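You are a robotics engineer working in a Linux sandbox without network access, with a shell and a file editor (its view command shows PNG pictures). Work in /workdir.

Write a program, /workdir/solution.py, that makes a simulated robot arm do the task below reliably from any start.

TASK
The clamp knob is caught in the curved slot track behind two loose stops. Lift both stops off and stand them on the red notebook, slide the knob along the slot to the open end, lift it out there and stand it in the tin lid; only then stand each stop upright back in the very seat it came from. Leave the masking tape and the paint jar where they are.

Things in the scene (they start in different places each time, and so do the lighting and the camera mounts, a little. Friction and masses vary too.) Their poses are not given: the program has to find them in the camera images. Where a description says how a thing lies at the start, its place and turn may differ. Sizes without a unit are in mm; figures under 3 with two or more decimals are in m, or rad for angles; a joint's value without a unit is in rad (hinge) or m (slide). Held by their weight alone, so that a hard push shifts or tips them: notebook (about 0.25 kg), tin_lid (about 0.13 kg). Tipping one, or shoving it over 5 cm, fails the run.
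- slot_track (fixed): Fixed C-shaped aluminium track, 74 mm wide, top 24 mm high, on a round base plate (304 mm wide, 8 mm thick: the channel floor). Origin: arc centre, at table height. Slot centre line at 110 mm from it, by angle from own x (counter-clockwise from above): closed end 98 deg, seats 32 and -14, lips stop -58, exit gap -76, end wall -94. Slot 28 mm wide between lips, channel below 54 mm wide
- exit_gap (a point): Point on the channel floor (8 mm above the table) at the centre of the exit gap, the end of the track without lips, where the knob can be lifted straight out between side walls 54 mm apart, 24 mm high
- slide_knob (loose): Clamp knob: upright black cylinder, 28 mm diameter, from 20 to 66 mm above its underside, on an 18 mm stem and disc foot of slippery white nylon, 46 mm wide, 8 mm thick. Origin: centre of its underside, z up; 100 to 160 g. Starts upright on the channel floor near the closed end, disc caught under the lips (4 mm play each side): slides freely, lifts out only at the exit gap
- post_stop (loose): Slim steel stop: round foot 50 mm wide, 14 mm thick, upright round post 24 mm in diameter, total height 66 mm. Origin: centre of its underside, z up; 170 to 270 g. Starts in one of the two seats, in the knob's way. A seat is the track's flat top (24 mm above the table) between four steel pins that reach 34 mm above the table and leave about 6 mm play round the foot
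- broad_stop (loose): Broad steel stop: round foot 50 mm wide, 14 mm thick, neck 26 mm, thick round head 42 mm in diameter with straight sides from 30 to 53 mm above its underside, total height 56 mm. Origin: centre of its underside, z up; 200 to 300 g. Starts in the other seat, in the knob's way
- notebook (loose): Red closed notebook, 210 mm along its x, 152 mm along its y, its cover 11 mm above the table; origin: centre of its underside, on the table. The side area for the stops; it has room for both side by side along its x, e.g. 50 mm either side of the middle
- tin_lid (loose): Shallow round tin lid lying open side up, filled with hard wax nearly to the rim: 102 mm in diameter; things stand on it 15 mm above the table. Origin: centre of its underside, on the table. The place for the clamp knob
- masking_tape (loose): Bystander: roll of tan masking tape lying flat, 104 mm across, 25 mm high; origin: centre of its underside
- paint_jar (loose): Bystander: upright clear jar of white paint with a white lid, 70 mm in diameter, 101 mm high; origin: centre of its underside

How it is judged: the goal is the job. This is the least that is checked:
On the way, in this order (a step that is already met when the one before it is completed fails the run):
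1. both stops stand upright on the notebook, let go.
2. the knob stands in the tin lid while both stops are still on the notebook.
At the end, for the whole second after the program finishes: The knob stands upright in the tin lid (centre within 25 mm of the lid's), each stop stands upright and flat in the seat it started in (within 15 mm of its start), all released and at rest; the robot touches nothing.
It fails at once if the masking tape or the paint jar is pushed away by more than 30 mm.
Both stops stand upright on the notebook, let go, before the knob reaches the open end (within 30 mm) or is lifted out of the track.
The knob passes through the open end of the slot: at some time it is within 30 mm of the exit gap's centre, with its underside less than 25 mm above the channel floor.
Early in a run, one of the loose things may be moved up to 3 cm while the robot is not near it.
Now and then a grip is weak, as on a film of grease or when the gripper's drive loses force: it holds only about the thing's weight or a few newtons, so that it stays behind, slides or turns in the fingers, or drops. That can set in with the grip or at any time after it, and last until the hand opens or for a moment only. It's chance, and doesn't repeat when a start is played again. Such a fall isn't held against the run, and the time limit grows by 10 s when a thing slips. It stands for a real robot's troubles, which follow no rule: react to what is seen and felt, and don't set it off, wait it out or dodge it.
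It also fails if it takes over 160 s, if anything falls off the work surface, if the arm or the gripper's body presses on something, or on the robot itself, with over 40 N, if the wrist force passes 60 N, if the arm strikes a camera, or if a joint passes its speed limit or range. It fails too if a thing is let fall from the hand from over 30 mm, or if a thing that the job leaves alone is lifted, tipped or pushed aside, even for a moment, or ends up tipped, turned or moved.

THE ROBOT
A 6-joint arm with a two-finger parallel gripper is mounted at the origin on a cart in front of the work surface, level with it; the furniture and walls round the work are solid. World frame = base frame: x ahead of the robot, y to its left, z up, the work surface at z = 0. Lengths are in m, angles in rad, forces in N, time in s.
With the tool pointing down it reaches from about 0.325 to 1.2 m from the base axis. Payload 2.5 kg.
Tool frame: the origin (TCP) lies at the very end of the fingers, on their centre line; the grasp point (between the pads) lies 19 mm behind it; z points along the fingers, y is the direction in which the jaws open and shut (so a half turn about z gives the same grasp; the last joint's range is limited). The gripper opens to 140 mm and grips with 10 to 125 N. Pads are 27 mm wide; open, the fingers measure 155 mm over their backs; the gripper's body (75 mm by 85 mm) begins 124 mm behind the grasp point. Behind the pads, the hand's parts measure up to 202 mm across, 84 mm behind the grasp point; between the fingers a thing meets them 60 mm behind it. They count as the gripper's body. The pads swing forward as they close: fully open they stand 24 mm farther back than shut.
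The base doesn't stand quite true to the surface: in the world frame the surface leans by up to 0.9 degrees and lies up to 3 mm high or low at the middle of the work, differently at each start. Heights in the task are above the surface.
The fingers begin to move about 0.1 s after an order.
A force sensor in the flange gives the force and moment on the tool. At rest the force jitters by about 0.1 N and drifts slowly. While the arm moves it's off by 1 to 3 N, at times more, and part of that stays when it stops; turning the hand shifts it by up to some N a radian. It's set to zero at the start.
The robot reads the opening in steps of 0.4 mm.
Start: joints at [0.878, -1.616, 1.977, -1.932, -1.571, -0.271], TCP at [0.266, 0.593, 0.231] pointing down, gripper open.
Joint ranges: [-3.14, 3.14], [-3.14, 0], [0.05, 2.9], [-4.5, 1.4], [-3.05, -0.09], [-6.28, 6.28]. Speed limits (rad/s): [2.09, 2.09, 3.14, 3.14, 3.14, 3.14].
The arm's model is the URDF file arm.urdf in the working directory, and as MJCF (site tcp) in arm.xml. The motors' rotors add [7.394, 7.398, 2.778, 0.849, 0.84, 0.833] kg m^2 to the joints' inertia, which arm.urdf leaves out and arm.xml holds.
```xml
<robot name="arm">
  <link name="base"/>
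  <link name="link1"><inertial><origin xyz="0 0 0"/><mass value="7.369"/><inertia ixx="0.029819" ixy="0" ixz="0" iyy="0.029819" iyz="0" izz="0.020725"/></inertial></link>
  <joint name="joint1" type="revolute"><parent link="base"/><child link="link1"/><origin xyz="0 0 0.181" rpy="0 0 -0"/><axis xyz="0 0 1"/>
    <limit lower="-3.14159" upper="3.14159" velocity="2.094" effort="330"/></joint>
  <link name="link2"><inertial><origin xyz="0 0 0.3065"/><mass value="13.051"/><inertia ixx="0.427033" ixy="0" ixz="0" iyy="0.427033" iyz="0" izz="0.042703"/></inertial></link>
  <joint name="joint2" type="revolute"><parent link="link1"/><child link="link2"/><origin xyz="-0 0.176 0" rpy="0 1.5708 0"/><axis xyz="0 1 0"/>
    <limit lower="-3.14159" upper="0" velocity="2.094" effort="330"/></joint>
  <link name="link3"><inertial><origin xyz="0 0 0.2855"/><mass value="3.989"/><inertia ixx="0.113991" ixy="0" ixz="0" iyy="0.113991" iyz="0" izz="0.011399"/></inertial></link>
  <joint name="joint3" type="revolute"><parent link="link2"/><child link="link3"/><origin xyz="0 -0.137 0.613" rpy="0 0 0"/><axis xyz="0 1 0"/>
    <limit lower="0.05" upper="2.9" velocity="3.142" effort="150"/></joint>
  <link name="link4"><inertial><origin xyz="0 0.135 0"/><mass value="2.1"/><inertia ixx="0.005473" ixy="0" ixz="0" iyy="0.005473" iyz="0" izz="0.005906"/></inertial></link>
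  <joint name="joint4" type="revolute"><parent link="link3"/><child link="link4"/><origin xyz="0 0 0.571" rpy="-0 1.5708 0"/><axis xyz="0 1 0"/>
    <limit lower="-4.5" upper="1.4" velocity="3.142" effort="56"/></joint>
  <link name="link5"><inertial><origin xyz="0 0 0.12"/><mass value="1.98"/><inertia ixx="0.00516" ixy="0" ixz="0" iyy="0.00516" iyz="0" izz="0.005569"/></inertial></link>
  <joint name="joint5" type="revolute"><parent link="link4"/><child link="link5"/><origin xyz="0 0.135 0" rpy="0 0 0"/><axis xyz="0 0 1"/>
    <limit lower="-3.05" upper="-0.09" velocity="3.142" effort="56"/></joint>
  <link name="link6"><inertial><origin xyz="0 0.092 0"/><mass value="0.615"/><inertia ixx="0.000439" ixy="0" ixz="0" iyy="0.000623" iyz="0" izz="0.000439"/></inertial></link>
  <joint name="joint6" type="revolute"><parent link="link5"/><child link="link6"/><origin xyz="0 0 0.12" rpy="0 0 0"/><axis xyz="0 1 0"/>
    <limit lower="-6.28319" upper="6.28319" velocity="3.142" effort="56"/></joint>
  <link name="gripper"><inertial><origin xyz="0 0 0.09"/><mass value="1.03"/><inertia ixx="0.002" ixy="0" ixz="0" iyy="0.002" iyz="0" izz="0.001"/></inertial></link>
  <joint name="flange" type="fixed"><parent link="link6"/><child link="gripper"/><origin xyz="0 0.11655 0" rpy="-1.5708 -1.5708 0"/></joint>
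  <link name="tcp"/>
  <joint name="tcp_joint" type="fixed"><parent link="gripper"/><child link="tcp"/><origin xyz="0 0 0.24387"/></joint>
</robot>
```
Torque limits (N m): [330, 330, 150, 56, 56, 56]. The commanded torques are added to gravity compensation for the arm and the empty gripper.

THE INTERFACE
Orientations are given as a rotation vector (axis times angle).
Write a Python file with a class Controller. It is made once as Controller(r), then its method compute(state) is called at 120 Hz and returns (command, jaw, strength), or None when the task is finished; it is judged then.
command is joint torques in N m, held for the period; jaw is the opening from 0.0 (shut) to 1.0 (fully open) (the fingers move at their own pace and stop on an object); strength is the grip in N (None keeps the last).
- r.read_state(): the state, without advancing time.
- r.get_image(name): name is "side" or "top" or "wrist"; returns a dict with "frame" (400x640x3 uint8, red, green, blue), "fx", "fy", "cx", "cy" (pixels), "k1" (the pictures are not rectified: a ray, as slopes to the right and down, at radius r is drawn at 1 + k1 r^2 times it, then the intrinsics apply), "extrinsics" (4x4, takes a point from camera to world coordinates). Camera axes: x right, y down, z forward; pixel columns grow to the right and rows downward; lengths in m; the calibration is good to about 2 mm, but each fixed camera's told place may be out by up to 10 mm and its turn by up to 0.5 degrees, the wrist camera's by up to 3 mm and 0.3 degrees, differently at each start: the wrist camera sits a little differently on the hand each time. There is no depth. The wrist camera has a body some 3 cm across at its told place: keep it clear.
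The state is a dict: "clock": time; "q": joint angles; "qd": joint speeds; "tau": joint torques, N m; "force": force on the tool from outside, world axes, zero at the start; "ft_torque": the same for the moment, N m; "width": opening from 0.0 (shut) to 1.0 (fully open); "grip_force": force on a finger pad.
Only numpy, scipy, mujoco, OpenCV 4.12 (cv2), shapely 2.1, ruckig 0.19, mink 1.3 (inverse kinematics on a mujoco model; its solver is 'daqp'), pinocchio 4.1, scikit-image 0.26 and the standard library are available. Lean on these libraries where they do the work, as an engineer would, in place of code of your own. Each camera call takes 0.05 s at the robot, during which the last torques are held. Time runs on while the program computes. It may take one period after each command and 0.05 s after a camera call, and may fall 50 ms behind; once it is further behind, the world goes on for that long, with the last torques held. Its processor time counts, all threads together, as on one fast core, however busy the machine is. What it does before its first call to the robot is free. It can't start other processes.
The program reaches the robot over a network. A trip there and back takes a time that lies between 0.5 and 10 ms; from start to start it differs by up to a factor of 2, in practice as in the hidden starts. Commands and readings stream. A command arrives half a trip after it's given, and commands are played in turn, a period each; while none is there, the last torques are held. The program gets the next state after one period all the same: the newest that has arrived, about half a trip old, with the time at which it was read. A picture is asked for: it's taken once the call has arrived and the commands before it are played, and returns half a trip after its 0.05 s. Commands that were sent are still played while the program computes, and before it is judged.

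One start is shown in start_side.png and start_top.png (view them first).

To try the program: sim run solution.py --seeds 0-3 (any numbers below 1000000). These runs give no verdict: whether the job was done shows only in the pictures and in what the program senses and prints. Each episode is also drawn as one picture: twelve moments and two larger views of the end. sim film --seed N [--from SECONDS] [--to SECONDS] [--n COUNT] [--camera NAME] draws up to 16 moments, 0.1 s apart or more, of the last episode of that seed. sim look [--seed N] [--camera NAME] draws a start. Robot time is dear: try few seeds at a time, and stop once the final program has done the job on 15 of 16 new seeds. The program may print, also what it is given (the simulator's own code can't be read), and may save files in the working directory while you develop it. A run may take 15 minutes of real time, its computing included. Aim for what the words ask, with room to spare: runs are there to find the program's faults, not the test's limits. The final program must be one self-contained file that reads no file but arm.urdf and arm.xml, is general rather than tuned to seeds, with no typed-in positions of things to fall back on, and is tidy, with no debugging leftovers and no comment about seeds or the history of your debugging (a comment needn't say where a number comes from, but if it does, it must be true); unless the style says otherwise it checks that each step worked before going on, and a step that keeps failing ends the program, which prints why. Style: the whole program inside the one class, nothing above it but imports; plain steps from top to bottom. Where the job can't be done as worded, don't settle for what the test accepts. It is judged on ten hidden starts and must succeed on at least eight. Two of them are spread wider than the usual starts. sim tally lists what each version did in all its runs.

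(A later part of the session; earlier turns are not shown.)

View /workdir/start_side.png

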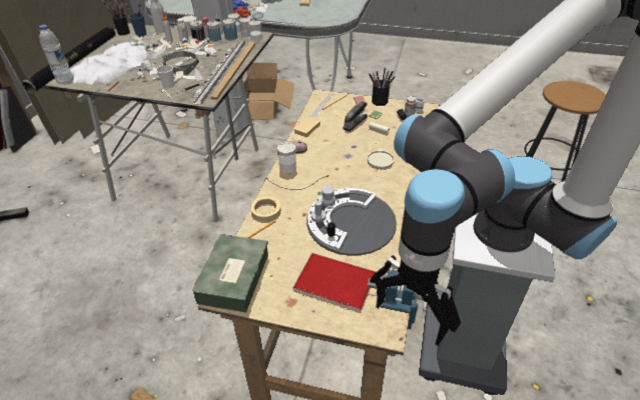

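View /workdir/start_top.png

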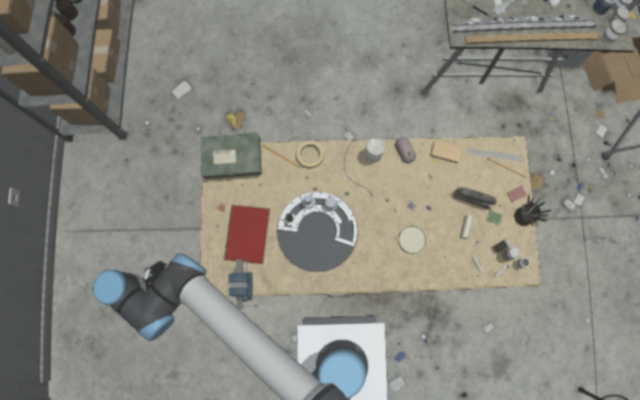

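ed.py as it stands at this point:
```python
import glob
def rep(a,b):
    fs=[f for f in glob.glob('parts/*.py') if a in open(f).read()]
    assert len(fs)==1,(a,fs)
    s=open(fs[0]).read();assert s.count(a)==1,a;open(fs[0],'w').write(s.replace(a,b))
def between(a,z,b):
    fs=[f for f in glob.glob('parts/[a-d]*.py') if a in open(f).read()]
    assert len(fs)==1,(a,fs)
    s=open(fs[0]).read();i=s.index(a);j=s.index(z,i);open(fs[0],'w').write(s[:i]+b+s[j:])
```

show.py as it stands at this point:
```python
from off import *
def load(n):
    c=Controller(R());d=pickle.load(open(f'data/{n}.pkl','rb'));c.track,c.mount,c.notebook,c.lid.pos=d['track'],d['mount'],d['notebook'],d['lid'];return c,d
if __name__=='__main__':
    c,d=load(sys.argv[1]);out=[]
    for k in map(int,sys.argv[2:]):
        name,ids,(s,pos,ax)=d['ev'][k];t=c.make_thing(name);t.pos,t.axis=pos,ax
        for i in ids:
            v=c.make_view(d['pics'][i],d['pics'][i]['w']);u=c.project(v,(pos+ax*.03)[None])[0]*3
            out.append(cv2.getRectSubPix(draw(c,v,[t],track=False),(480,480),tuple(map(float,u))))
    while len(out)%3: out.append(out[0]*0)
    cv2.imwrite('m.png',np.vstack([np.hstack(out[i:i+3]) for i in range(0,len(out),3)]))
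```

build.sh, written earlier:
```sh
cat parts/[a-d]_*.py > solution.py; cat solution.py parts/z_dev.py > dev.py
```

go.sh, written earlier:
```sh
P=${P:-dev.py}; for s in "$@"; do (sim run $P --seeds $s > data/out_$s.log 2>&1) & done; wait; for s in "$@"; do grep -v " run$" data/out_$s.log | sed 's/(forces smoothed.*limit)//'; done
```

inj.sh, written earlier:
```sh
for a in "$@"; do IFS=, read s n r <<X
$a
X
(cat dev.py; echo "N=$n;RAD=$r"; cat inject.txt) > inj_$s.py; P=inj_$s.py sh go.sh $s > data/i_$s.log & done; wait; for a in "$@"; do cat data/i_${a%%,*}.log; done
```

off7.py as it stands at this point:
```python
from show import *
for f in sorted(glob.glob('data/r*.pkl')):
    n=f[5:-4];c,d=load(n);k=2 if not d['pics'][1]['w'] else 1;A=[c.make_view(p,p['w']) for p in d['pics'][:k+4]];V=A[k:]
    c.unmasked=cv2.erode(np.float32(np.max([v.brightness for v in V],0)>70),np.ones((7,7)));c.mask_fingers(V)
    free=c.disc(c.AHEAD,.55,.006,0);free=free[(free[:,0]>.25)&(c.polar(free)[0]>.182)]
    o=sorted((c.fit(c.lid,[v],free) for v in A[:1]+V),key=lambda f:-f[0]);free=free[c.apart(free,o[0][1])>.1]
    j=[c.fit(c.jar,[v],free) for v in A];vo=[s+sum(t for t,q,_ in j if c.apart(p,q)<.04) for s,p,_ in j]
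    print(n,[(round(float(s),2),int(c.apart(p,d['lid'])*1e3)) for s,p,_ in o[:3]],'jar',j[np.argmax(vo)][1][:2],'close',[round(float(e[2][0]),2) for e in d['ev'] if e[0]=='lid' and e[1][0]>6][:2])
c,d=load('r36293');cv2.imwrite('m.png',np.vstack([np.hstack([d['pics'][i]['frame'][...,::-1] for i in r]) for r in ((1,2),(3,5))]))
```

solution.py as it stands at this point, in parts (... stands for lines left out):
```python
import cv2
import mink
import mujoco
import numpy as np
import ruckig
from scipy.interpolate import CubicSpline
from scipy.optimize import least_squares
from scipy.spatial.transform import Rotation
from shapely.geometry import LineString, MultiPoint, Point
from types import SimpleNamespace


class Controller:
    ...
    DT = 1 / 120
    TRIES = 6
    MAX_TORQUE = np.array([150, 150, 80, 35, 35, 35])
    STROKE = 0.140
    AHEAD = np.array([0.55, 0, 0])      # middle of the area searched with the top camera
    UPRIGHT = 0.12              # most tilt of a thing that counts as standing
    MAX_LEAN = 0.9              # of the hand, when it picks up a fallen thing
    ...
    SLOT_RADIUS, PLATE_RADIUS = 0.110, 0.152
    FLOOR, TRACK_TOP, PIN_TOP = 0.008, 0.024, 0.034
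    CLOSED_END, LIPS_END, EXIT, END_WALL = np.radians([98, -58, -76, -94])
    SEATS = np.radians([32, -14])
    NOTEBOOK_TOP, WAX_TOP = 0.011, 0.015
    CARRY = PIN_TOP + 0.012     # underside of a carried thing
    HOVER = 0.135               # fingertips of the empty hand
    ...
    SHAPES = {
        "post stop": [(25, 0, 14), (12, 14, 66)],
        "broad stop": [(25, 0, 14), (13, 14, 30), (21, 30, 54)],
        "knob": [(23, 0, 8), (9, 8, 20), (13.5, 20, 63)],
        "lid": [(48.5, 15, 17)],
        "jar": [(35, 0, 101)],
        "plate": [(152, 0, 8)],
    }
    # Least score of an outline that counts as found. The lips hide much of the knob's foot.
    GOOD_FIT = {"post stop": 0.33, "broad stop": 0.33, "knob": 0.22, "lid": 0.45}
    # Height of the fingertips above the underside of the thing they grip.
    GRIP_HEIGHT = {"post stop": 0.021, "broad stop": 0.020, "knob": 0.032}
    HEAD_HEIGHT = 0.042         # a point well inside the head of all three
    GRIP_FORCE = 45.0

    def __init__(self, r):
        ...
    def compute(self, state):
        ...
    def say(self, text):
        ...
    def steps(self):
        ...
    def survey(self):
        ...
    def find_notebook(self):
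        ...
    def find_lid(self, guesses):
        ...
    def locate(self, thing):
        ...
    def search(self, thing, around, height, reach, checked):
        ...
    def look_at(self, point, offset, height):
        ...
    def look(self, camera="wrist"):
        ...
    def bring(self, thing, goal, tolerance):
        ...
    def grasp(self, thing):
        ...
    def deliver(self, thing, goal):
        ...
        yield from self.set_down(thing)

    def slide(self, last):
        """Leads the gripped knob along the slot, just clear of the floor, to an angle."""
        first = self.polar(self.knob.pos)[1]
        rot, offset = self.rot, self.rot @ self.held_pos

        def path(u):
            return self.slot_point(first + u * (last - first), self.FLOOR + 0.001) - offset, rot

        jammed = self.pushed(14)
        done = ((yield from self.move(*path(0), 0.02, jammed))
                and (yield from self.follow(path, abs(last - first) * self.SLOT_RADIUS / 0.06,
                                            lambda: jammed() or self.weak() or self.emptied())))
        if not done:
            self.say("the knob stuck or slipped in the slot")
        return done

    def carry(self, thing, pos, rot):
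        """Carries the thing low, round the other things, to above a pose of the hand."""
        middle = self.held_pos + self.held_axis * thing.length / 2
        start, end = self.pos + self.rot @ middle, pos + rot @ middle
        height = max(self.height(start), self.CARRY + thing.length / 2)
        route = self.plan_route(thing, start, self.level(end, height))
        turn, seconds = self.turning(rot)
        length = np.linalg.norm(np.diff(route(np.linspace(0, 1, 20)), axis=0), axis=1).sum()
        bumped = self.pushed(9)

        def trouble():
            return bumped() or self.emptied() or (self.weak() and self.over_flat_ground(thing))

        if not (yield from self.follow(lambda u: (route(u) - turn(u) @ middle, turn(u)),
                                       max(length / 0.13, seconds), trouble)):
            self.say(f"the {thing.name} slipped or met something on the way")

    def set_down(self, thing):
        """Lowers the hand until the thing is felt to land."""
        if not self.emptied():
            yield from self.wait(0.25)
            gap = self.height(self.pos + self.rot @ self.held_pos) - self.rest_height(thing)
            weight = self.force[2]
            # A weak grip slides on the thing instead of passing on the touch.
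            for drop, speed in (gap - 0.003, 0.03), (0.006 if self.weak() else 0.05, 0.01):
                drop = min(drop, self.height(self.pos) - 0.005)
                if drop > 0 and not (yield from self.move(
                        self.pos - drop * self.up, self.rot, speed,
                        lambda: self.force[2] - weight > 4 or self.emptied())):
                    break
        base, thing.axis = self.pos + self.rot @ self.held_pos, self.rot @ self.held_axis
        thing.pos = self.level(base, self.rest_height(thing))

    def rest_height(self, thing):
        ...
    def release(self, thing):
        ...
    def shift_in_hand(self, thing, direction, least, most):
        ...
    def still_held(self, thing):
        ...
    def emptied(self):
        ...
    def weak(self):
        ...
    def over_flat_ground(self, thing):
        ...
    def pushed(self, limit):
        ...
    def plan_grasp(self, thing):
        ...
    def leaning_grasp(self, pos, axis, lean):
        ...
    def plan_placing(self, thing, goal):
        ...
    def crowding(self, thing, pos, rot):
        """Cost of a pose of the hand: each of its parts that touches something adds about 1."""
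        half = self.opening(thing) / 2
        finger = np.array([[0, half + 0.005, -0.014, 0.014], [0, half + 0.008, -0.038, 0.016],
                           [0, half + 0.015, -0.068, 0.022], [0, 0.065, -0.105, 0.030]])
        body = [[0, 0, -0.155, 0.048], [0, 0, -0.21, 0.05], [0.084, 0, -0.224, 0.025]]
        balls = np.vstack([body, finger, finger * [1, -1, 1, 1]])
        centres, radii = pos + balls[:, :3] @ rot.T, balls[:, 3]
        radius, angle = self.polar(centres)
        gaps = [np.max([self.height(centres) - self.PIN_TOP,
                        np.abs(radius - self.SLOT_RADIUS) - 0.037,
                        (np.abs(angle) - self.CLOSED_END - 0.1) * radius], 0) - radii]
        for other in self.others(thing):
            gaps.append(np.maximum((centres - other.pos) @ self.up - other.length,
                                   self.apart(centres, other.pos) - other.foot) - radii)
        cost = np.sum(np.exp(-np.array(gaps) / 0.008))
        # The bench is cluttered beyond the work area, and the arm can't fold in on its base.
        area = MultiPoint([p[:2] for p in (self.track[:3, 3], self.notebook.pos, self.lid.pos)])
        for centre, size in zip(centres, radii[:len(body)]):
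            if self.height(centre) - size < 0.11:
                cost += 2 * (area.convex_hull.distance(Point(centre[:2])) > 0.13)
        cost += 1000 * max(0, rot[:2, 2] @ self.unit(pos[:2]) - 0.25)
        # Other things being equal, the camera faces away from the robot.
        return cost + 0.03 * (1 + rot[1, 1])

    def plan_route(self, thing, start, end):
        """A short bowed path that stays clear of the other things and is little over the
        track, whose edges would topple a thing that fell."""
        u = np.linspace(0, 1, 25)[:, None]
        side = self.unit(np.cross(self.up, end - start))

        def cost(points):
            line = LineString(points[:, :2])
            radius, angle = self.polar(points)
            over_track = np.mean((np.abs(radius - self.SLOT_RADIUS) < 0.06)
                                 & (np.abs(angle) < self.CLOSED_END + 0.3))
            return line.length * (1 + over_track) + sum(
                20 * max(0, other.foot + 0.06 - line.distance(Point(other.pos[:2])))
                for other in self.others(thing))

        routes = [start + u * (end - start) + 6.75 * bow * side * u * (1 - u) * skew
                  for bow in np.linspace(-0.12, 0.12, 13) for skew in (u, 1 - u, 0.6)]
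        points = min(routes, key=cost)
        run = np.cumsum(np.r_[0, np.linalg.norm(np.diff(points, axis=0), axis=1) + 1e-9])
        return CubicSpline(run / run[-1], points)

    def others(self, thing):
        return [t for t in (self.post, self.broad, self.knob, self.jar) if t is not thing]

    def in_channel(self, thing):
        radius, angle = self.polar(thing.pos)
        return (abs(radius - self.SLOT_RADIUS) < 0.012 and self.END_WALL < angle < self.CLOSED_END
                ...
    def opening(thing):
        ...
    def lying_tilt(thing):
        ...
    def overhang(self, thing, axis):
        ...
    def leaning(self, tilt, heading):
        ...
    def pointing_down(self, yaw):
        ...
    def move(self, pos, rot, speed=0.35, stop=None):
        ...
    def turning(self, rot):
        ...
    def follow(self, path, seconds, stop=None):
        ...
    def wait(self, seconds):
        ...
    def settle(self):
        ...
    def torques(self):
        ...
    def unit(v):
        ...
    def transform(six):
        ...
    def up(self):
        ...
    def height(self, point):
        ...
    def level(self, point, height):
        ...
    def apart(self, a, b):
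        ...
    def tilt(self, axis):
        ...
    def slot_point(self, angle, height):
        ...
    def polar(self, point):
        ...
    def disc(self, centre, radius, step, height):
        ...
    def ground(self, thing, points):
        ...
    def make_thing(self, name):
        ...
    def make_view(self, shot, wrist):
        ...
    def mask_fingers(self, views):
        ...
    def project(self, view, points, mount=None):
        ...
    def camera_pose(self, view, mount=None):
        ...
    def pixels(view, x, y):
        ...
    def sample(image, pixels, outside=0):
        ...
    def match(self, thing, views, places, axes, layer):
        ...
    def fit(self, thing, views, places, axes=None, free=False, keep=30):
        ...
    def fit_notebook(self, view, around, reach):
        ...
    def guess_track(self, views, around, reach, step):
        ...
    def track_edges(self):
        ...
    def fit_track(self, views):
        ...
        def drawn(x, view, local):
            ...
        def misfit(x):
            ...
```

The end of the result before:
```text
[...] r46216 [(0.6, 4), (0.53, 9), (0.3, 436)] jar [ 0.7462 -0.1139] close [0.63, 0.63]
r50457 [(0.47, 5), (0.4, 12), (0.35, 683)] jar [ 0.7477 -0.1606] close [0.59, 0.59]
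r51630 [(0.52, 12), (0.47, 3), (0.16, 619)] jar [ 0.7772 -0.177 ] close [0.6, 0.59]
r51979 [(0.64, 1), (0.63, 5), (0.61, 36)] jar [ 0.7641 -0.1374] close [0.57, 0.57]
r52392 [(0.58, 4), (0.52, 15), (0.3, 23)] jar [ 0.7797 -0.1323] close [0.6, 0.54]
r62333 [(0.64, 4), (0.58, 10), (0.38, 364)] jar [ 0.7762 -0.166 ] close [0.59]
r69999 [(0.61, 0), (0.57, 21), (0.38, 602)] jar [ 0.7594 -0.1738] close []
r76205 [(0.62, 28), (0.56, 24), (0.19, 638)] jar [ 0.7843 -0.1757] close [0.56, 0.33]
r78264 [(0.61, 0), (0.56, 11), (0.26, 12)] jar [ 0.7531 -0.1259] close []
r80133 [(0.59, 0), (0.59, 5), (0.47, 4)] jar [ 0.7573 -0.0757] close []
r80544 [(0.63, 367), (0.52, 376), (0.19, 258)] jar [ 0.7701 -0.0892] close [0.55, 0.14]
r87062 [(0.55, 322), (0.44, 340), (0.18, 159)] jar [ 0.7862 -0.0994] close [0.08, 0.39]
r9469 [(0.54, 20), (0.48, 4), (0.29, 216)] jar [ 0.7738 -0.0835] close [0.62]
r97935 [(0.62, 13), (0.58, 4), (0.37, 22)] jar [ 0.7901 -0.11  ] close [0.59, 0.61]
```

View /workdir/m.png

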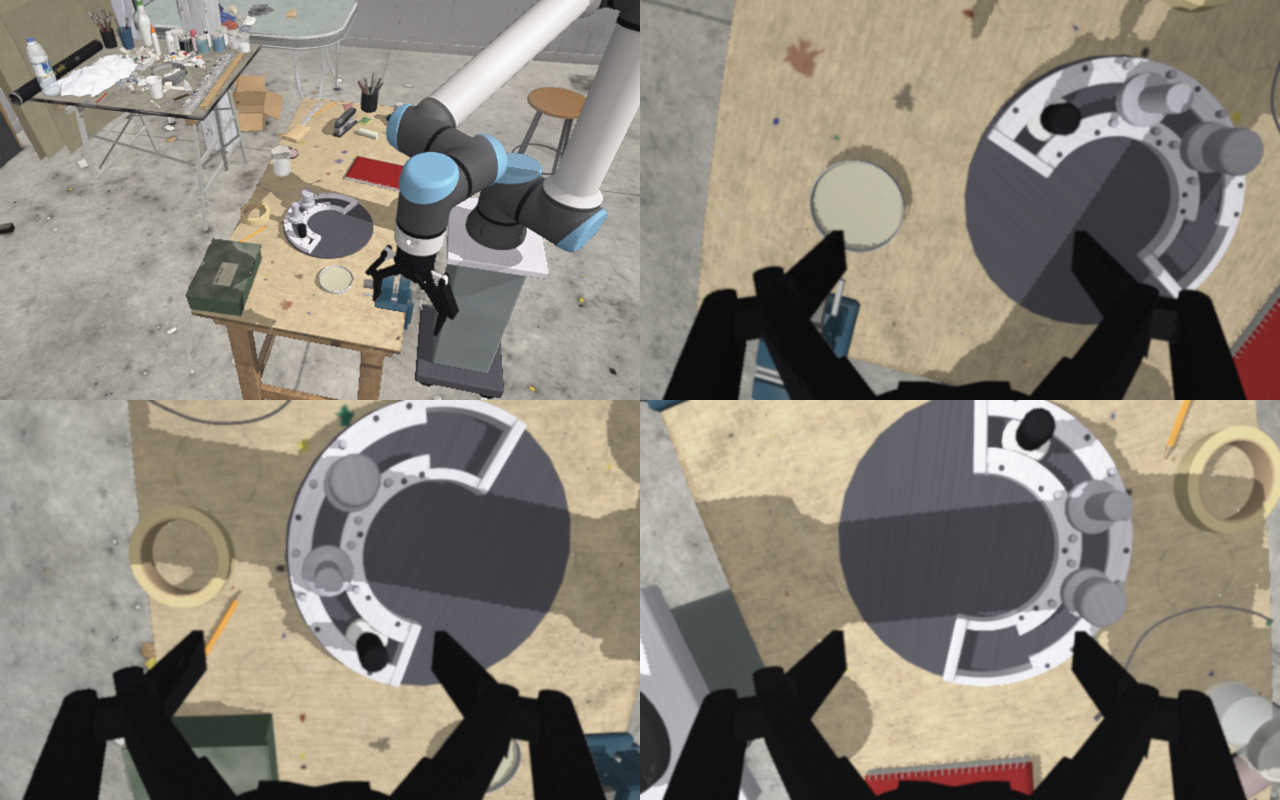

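```bash
cd /workdir; sed -i 's/"lid": 0.45}/"lid": 0.43}/' parts/a_head.py; sh build.sh; md5sum solution.py; export P=solution.py; sh go.sh 5000 5001 5002 5003; sh go.sh 5004 5005 5006 5007
```

```text
9ced1cce07eba18951c93d9d5ee5a607  solution.py
seed 5000: ran (113.12 s, 0.84 s of it while the program computed)
  peaks : {'wrist_N': 20.54, 'joint_speed': 0.63}
  printed:
      18.5 s  the post stop slipped or met something on the way
      25.6 s  the post stop is 274 mm from its goal and leans 0 deg
      55.6 s  both stops stand on the notebook
      81.2 s  the knob stands in the lid
     111.8 s  done: both stops are back in their seats
seed 5000 drawn, picture: /workdir/pics/film_43_5000.png
seed 5001: ran (98.47 s, 0.76 s of it while the program computed)
  peaks : {'wrist_N': 8.99, 'joint_speed': 0.67}
  printed:
      42.4 s  both stops stand on the notebook
      67.2 s  the knob stands in the lid
      97.1 s  done: both stops are back in their seats
seed 5001 drawn, picture: /workdir/pics/film_44_5001.png
seed 5002: ran (124.79 s, 0.75 s of it while the program computed)
  peaks : {'wrist_N': 8.89, 'joint_speed': 0.67}
  printed:
      43.2 s  both stops stand on the notebook
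      47.5 s  unlike the task's wording, the knob stands outside the slot: feeding it in to the closed end, to do the job from there
      91.9 s  the knob stands in the lid
     123.4 s  done: both stops are back in their seats
seed 5002 drawn, picture: /workdir/pics/film_45_5002.png
seed 5003: ran (128.14 s, 0.78 s of it while the program computed)
  peaks : {'wrist_N': 8.26, 'joint_speed': 0.67}
  printed:
      43.8 s  both stops stand on the notebook
      48.1 s  unlike the task's wording, the knob stands outside the slot: feeding it in to the closed end, to do the job from there
      63.0 s  the grip on the knob is weak
      65.0 s  the knob is 214 mm from its goal and leans 0 deg
      95.6 s  the knob stands in the lid
     126.8 s  done: both stops are back in their seats
seed 5003 drawn, picture: /workdir/pics/film_42_5003.png
seed 5004: ran (119.42 s, 0.68 s of it while the program computed)
  peaks : {'wrist_N': 9.29, 'joint_speed': 0.66}
  printed:
      41.4 s  both stops stand on the notebook
      45.9 s  unlike the task's wording, the knob stands outside the slot: feeding it in to the closed end, to do the job from there
      88.8 s  the knob stands in the lid
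     118.1 s  done: both stops are back in their seats
seed 5004 drawn, picture: /workdir/pics/film_48_5004.png
seed 5005: ran (95.17 s, 0.67 s of it while the program computed)
  peaks : {'wrist_N': 8.76, 'joint_speed': 0.69}
  printed:
      41.4 s  both stops stand on the notebook
      64.7 s  the knob stands in the lid
      93.8 s  done: both stops are back in their seats
seed 5005 drawn, picture: /workdir/pics/film_47_5005.png
seed 5006: ran (97.99 s, 0.74 s of it while the program computed)
  peaks : {'wrist_N': 8.37, 'joint_speed': 0.68}
  printed:
      41.0 s  both stops stand on the notebook
      67.5 s  the knob stands in the lid
      96.6 s  done: both stops are back in their seats
seed 5006 drawn, picture: /workdir/pics/film_49_5006.png
seed 5007: ran (98.33 s, 0.74 s of it while the program computed)
  peaks : {'wrist_N': 7.7, 'joint_speed': 0.66}
  printed:
      41.4 s  both stops stand on the notebook
      67.8 s  the knob stands in the lid
      97.0 s  done: both stops are back in their seats
seed 5007 drawn, picture: /workdir/pics/film_46_5007.png
```

```bash
cd /workdir; export P=solution.py; sh go.sh 5008 5009 5010 5011; sh go.sh 5012 5013 5014 5015; python -c "
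import cv2,glob,numpy as np
o=[]
for s in range(5000,5016):
    i=cv2.imread(glob.glob(f'pics/film_*_{s}.png')[0]);a=np.hstack([cv2.resize(i[790:1070,140:460],(280,245)),cv2.resize(i[820:1010,760:1070],(400,245))]);cv2.putText(a,str(s),(285,20),0,.7,(0,255,255),2);o.append(a)
o+=[o[0]*0]*2
cv2.imwrite('m.png',np.vstack([np.hstack(o[i:i+3]) for i in range(0,18,3)]))"; sim film --seed 5000 --from 17 --to 24 --n 12 --camera wrist | tee f.txt; cp $(grep -o '/workdir/pics/[^ ]*png' f.txt) m2.png; sim tally | tail -30
```

View /workdir/m.png

View /workdir/m2.png

```text
seed 5008: ran (100.43 s, 0.68 s of it while the program computed)
  peaks : {'wrist_N': 7.54, 'joint_speed': 0.63}
  printed:
      44.1 s  both stops stand on the notebook
      67.7 s  the knob stands in the lid
      99.1 s  done: both stops are back in their seats
seed 5008 drawn, picture: /workdir/pics/film_51_5008.png
seed 5009: ran (96.57 s, 0.73 s of it while the program computed)
  peaks : {'wrist_N': 8.0, 'joint_speed': 0.63}
  printed:
      41.3 s  both stops stand on the notebook
      66.6 s  the knob stands in the lid
      95.2 s  done: both stops are back in their seats
seed 5009 drawn, picture: /workdir/pics/film_50_5009.png
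seed 5010: ran (95.6 s, 0.73 s of it while the program computed)
  peaks : {'wrist_N': 8.38, 'joint_speed': 0.67}
  printed:
      40.5 s  both stops stand on the notebook
      65.8 s  the knob stands in the lid
      94.2 s  done: both stops are back in their seats
seed 5010 drawn, picture: /workdir/pics/film_53_5010.png
seed 5011: ran (98.07 s, 0.78 s of it while the program computed)
  peaks : {'wrist_N': 8.03, 'joint_speed': 0.67}
  printed:
      43.1 s  both stops stand on the notebook
      66.1 s  the knob stands in the lid
      96.7 s  done: both stops are back in their seats
seed 5011 drawn, picture: /workdir/pics/film_52_5011.png
seed 5012: ran (103.79 s, 0.69 s of it while the program computed)
  peaks : {'wrist_N': 7.56, 'joint_speed': 0.65}
  printed:
      45.6 s  both stops stand on the notebook
      69.7 s  the knob stands in the lid
     102.4 s  done: both stops are back in their seats
seed 5012 drawn, picture: /workdir/pics/film_54_5012.png
seed 5013: ran (126.69 s, 0.7 s of it while the program computed)
  peaks : {'wrist_N': 9.63, 'joint_speed': 0.64}
  printed:
      45.0 s  both stops stand on the notebook
      49.7 s  unlike the task's wording, the knob stands outside the slot: feeding it in to the closed end, to do the job from there
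      93.1 s  the knob stands in the lid
     125.3 s  done: both stops are back in their seats
seed 5013 drawn, picture: /workdir/pics/film_57_5013.png
seed 5014: ran (95.07 s, 0.68 s of it while the program computed)
  peaks : {'wrist_N': 8.77, 'joint_speed': 0.67}
  printed:
      41.1 s  both stops stand on the notebook
      64.3 s  the knob stands in the lid
      93.7 s  done: both stops are back in their seats
seed 5014 drawn, picture: /workdir/pics/film_56_5014.png
seed 5015: ran (97.92 s, 0.75 s of it while the program computed)
  peaks : {'wrist_N': 8.54, 'joint_speed': 0.65}
  printed:
      42.7 s  both stops stand on the notebook
      66.2 s  the knob stands in the lid
      96.6 s  done: both stops are back in their seats
seed 5015 drawn, picture: /workdir/pics/film_55_5015.png
picture: /workdir/pics/part_1_5000.png
versions 1-9: 17 runs
version 10, inj_30.py: 1 runs, on seeds 30; peak wrist force 8 N, highest fall 6 mm, largest shift of a thing to be left alone 309 mm
version 11, inj_31.py: 1 runs, on seeds 31; peak wrist force 7 N, highest fall 3 mm, largest shift of a thing to be left alone 348 mm
version 12, inj_33.py: 1 runs, on seeds 33; peak wrist force 8 N, highest fall 7 mm, largest shift of a thing to be left alone 328 mm
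version 13, inj_34.py: 1 runs, on seeds 34; peak wrist force 8 N, highest fall 25 mm, largest shift of a thing to be left alone 394 mm
version 14, dev.py: 8 runs, on seeds 100-107; peak wrist force 9 N, highest fall 0 mm, largest shift of a thing to be left alone 470 mm
version 15, inj_40.py: 1 runs, on seeds 40; peak wrist force 7 N, highest fall 0 mm, largest shift of a thing to be left alone 228 mm
version 16, inj_41.py: 1 runs, on seeds 41; peak wrist force 9 N, highest fall 0 mm, largest shift of a thing to be left alone 382 mm
version 17, inj_42.py: 1 runs, on seeds 42; peak wrist force 10 N, highest fall 1 mm, largest shift of a thing to be left alone 266 mm
version 18, inj_103.py: 1 runs, on seeds 103; peak wrist force 14 N, highest fall 0 mm, largest shift of a thing to be left alone 470 mm
version 19, dev.py: 4 runs, on seeds 203,219,234,245; peak wrist force 9 N, highest fall 0 mm, largest shift of a thing to be left alone 2 mm
version 20, dev.py: 4 runs, on seeds 205,207,211,223; peak wrist force 9 N, highest fall 0 mm, largest shift of a thing to be left alone 390 mm
version 21, solution.py as it stands: 16 runs, on seeds 5000-5015; peak wrist force 20 N, highest fall 19 mm, largest shift of a thing to be left alone 3 mm
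```

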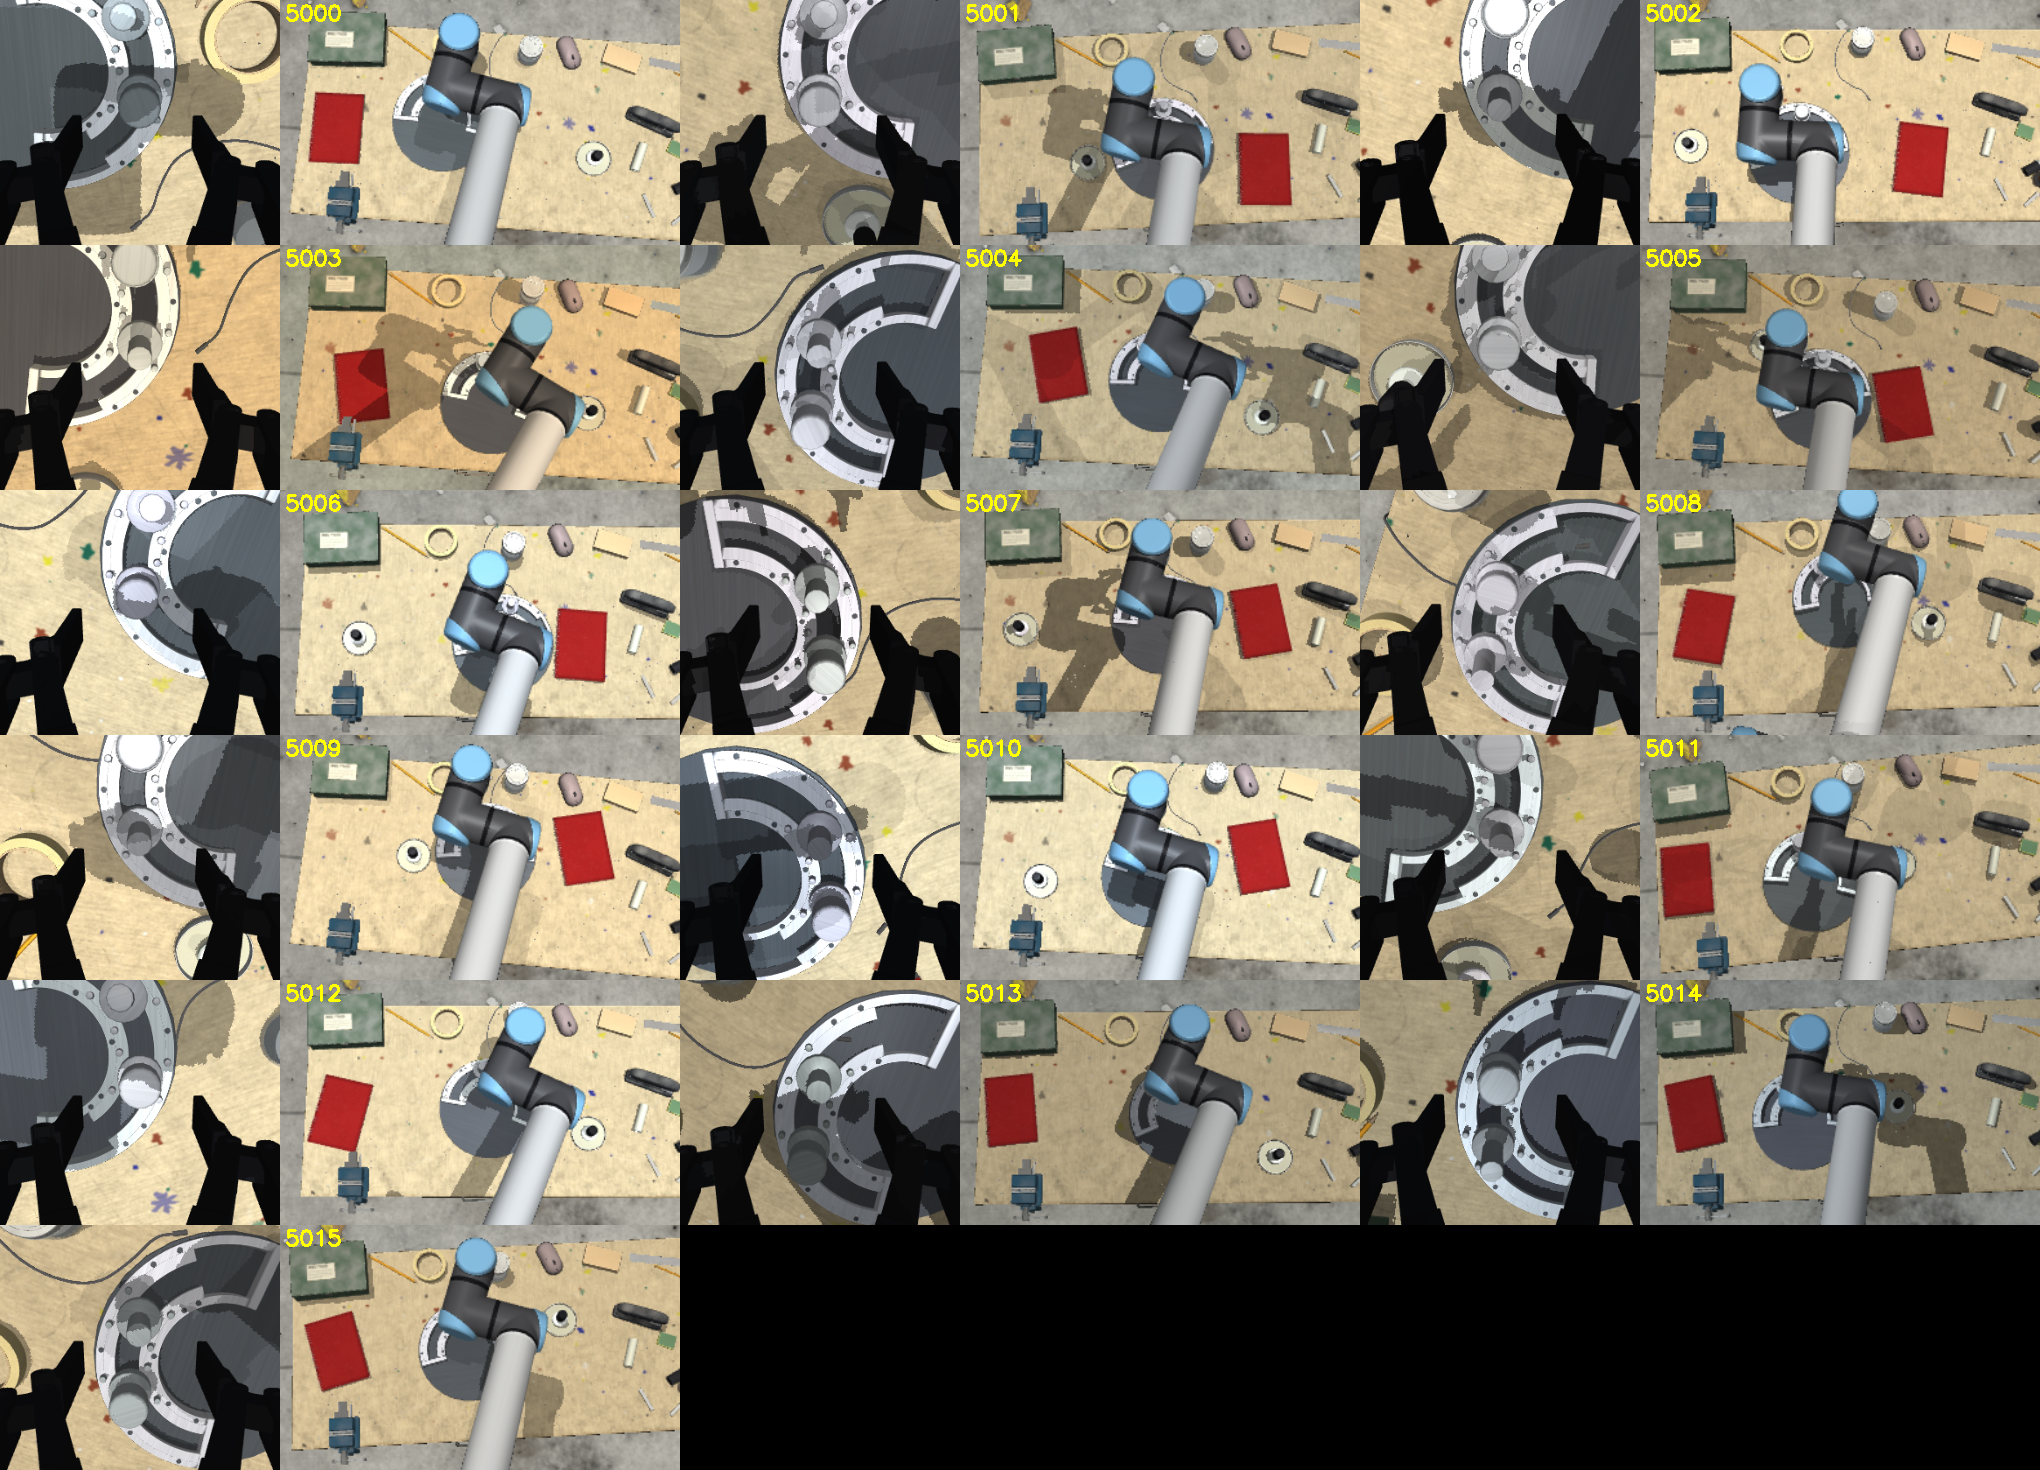

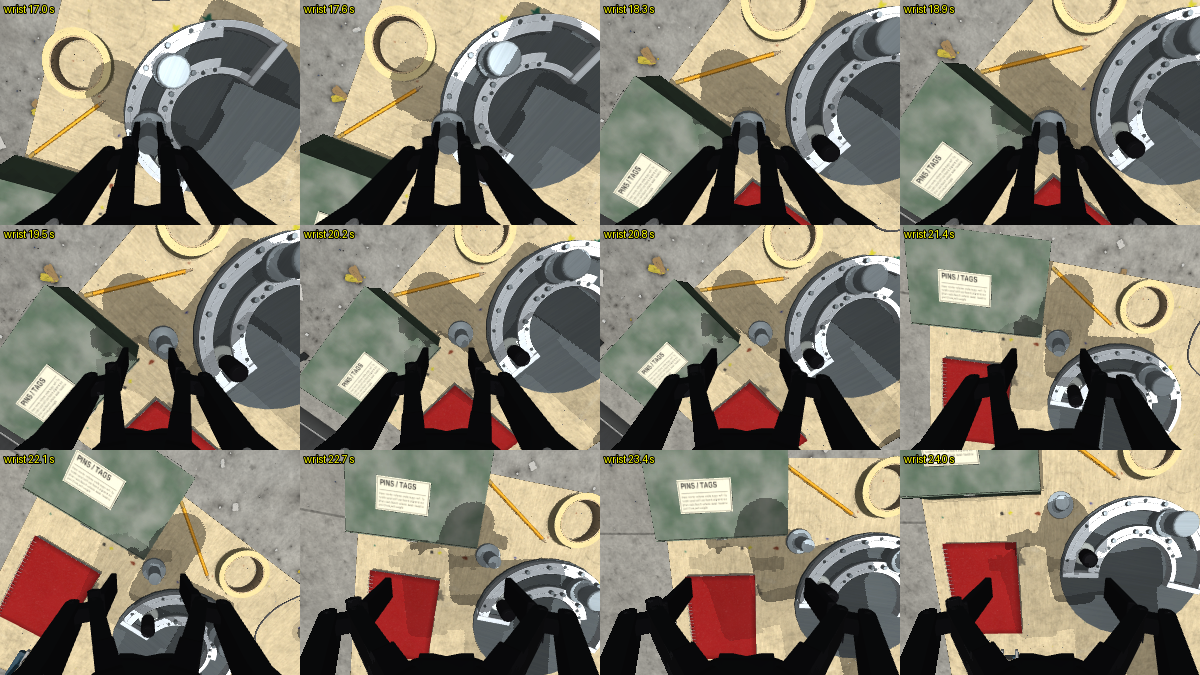

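```bash
cd /workdir; python - <<'E'
from ed import *
between('        """A short bowed path',"        u = np.linspace(0, 1, 25)",'''        """A short bowed path that keeps to the work area, stays clear of the other things
        and is little over the track, whose edges would topple a thing that fell."""
        area = self.work_area().union(MultiPoint([start[:2], end[:2]])).convex_hull
''')
rep('''            return line.length * (1 + over_track) + sum(
''','''            outside = shapely.distance(area, shapely.points(points[:, :2])).max()
            return line.length * (1 + over_track) + 20 * outside + sum(
''')
rep("np.linspace(-0.12, 0.12, 13)","np.linspace(-0.2, 0.2, 21)")
rep("import ruckig\n","import ruckig\nimport shapely\n")
rep('''    def others(self''','''    def work_area(self):
        """The part of the bench that is free of clutter: between the slot, notebook and lid."""
        return shapely.union_all([
            Point(self.track[:2, 3]).buffer(self.SLOT_RADIUS + 0.005),
            Point(self.notebook.pos[:2]).buffer(0.05), Point(self.lid.pos[:2])]).convex_hull

    def others(self''')
rep('''        area = MultiPoint([p[:2] for p in (self.track[:3, 3], self.notebook.pos, self.lid.pos)])
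''','')
rep("(area.convex_hull.distance(Point(centre[:2])) > 0.13)","(self.work_area().distance(Point(centre[:2])) > 0.06)")
between("        if not (yield from self.follow(lambda u: (route(u)","    def set_down",'''        def path(u):
            return route(u) - turn(u) @ middle, turn(u)

        seconds = max(length / 0.13, seconds)
        if (yield from self.follow(path, seconds, trouble)):
            return
        if self.emptied() or self.weak():
            self.say(f"the grip on the {thing.name} gave way while carrying")
            return

        # Back off to flat ground, so that the obstacle isn't mistaken for a landing.
        self.say(f"the {thing.name} or the hand met something on the way")
        met, stuck = self.pos, self.pushed(35)
        reached = min(np.linspace(0, 1, 400), key=lambda u: self.apart(path(u)[0], met))
        yield from self.move(*path(reached), 0.05)
        yield from self.follow(
            lambda u: path(reached * (1 - u)), 2 * seconds * reached,
            lambda: stuck() or self.emptied()
            or (self.apart(self.pos, met) > 0.025 and self.over_flat_ground(thing)))

''')
rep('''        reached = min(np.linspace(0, 1, 400), key=lambda u: self.apart(path(u)[0], met))
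''','''        shares = np.linspace(0, 1, 1000)
        reached = shares[self.apart(route(shares), met + self.rot @ middle).argmin()]
''')
E
sh build.sh; cat > off8.py <<'E'
from show import *
out=[];fs=sorted(glob.glob('data/r*.pkl'))
for f in [f for f in fs if f[5:-4] not in 'r26597 r80544 r87062 r36293'.split()]:
    c,d=load(f[5:-4]);top=c.make_view(d['pics'][0],False);ev=d['ev'];c.jar.pos=np.array([.77,-.13,0]);im=cv2.resize(np.ascontiguousarray(top.shot['frame'][...,::-1]),None,fx=2,fy=2)
    for t in (c.post,c.broad,c.knob): t.pos=max([e[2] for e in ev if e[0]==t.name and len(e[1])==4],key=lambda r:r[0])[1];t.seat=t.pos
    st=sorted((c.post,c.broad),key=lambda s:c.apart(s.pos,c.notebook.pos));al=np.r_[c.notebook.axes[0],0]*np.sign(c.notebook.axes[0,0]);res=[]
    for t,a,b,col in [(st[0],0,c.notebook.pos-.046*al,(0,255,0)),(st[1],0,c.notebook.pos+.046*al,(0,255,0)),(c.knob,1,c.lid.pos,(255,0,0)),(st[1],0,st[1].seat,(0,255,255)),(st[0],0,st[0].seat,(0,255,255))]:
        t0=time.time();P=c.plan_route(t,c.level(c.slot_point(c.EXIT,0) if a else t.pos,0),c.level(b,0))(np.linspace(0,1,60));dt=time.time()-t0
        res.append(int(1e3*min(c.apart(P,o.pos).min() for o in c.others(t))));t.pos=b
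        cv2.polylines(im,[np.int32(c.project(top,P)*2)],False,col,2)
    print(res,round(dt,3),end=' | ');out.append(cv2.resize(im[250:610,380:980],None,fx=.7,fy=.7))
cv2.imwrite('m.png',np.vstack([np.hstack(out[i:i+4]) for i in range(0,28,4)]))
E
python off8.py
```

View /workdir/m.png

```text
[82, 83, 237, 89, 82] 0.008 | [85, 91, 230, 91, 85] 0.007 | [80, 82, 242, 91, 85] 0.007 | [71, 72, 248, 91, 86] 0.007 | [86, 87, 217, 91, 86] 0.007 | [84, 91, 210, 91, 84] 0.007 | [81, 85, 206, 91, 84] 0.008 | [78, 89, 208, 91, 83] 0.008 | [87, 91, 283, 91, 87] 0.008 | [84, 60, 343, 91, 82] 0.007 | [71, 90, 282, 91, 83] 0.008 | [86, 85, 243, 91, 86] 0.009 | [71, 87, 258, 91, 85] 0.008 | [77, 89, 255, 90, 85] 0.009 | [87, 91, 122, 91, 87] 0.009 | [87, 87, 152, 91, 87] 0.007 | [85, 91, 150, 91, 88] 0.007 | [85, 91, 148, 91, 85] 0.007 | [83, 91, 280, 91, 83] 0.008 | [86, 91, 150, 91, 86] 0.007 | [76, 68, 227, 91, 85] 0.009 | [85, 91, 278, 89, 84] 0.008 | [86, 91, 148, 91, 86] 0.007 | [86, 86, 184, 88, 86] 0.007 | [85, 89, 238, 91, 85] 0.008 | [85, 88, 223, 91, 85] 0.007 | [77, 82, 148, 91, 88] 0.008 | [86, 91, 222, 91, 86] 0.007 |
```

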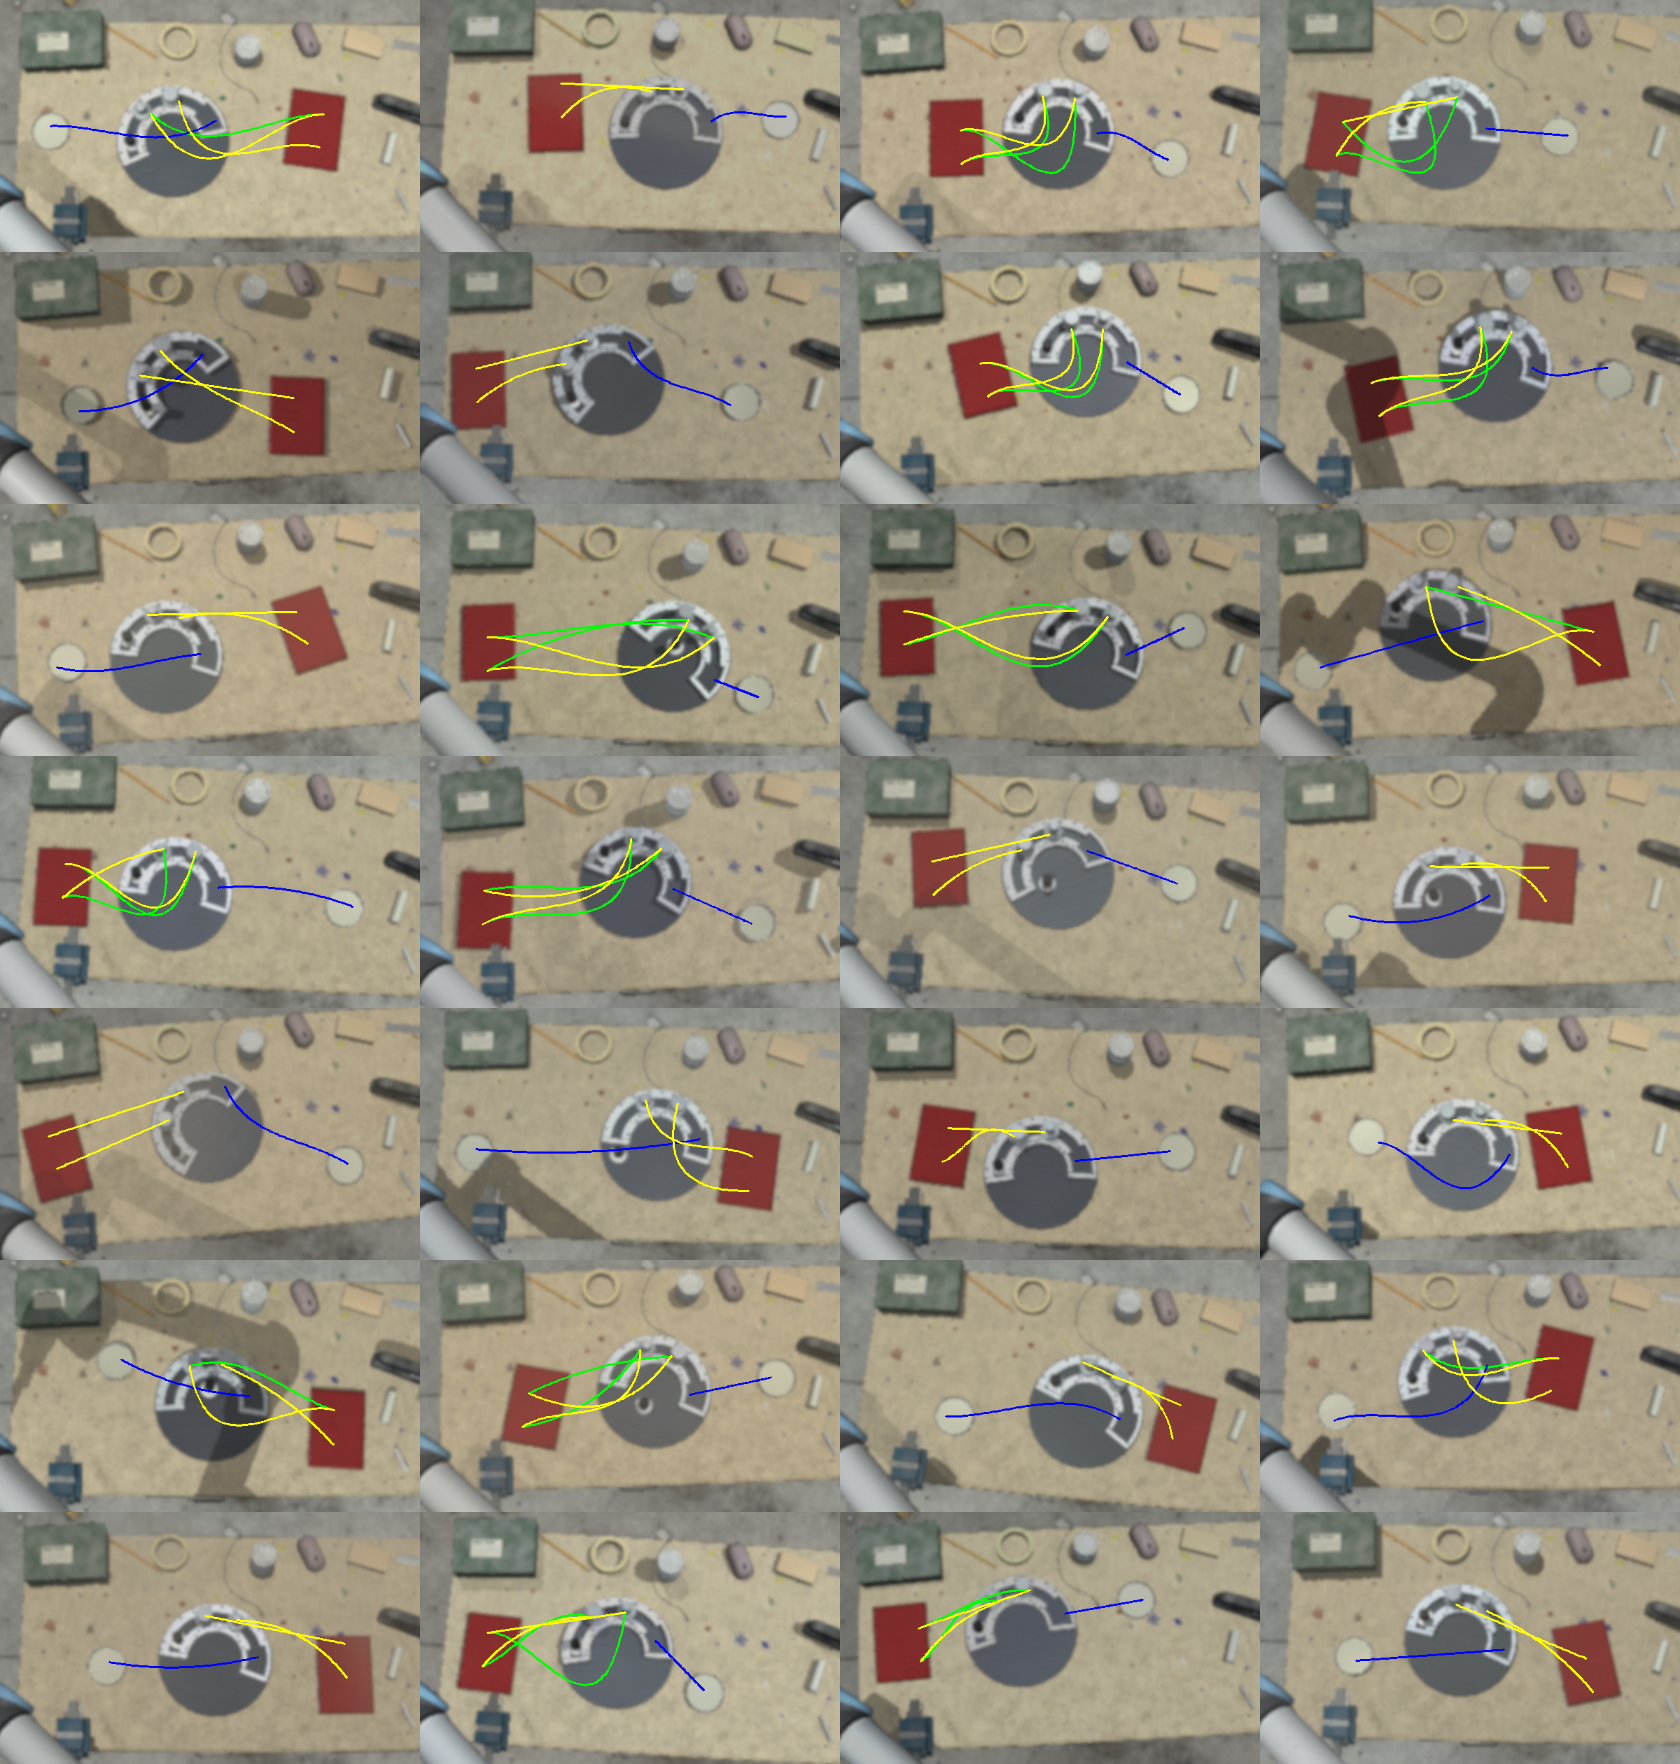

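```bash
cd /workdir; python - <<'E'
from ed import *
rep("20 * outside + sum(","600 * outside ** 2 + sum(")
rep("20 * max(0, other.foot + 0.06 - line.distance(Point(other.pos[:2])))","2000 * max(0, other.foot + 0.06 - line.distance(Point(other.pos[:2]))) ** 2")
E
sh build.sh; python off8.py | tr '|' '\n' | tr -d '[],' | awk 'NF{m=$1;for(i=2;i<6;i++)if($i<m)m=$i;printf "%d ",m}'; echo
cat > bump.txt <<'E'

Logged=Controller
class Controller(Logged):
    # development only: the first route ignores the work area, so that the hand meets the box
    n=0
    def carry(s,*a):
        s.n+=1
        yield from super().carry(*a)
    def work_area(s): return super().work_area().buffer(1.0 if s.n==1 else 0)
    def bring(s,*a):
        yield from super().bring(*a)
        raise RuntimeError('TEST OVER')
E
sed 's/inject.txt/bump.txt/' inj.sh > bu.sh; sh bu.sh 5000,0,0 & sh inj.sh 32,3,0.135; wait; P=solution.py sh go.sh 5000 205; sim tally | tail -3
```

```text
82 85 75 73 86 84 81 78 87 72 71 80 73 77 87 87 85 85 83 86 68 84 86 81 85 85 77 86 
seed 5000: ran (26.41 s, 0.73 s of it while the program computed)
  peaks : {'wrist_N': 5.27, 'joint_speed': 0.63}
  printed:
      25.1 s  giving up: TEST OVER
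    data/r61558
seed 5000 drawn, picture: /workdir/pics/film_59_5000.png
seed 32: ran (115.02 s, 1.09 s of it while the program computed)
  peaks : {'wrist_N': 8.77, 'joint_speed': 0.63}
  printed:
      40.5 s  both stops stand on the notebook
      56.3 s  INJECT
      56.8 s  the grip on the knob gave way while carrying
      63.8 s  the knob is 141 mm from its goal and leans 96 deg
      82.6 s  the knob is 415 mm from its goal and leans 98 deg
     101.6 s  the knob is 338 mm from its goal and leans 0 deg
     113.7 s  giving up: TEST OVER, recovered
    data/r9469
seed 32 drawn, picture: /workdir/pics/film_58_32.png
seed 5000: ran (100.97 s, 0.69 s of it while the program computed)
  peaks : {'wrist_N': 7.9, 'joint_speed': 0.63}
  printed:
      43.1 s  both stops stand on the notebook
      68.7 s  the knob stands in the lid
      99.6 s  done: both stops are back in their seats
seed 5000 drawn, picture: /workdir/pics/film_60_5000.png
seed 205: ran (97.11 s, 0.69 s of it while the program computed)
  peaks : {'wrist_N': 8.98, 'joint_speed': 0.64}
  printed:
      41.7 s  both stops stand on the notebook
      66.0 s  the knob stands in the lid
      95.8 s  done: both stops are back in their seats
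seed 205 drawn, picture: /workdir/pics/film_61_205.png
version 22, inj_5000.py: 1 runs, on seeds 5000; peak wrist force 5 N, highest fall 0 mm, largest shift of a thing to be left alone 330 mm
version 23, inj_32.py: 1 runs, on seeds 32; peak wrist force 9 N, highest fall 6 mm, largest shift of a thing to be left alone 320 mm
version 24, solution.py as it stands: 2 runs, on seeds 205,5000; peak wrist force 9 N, highest fall 0 mm, largest shift of a thing to be left alone 2 mm
```

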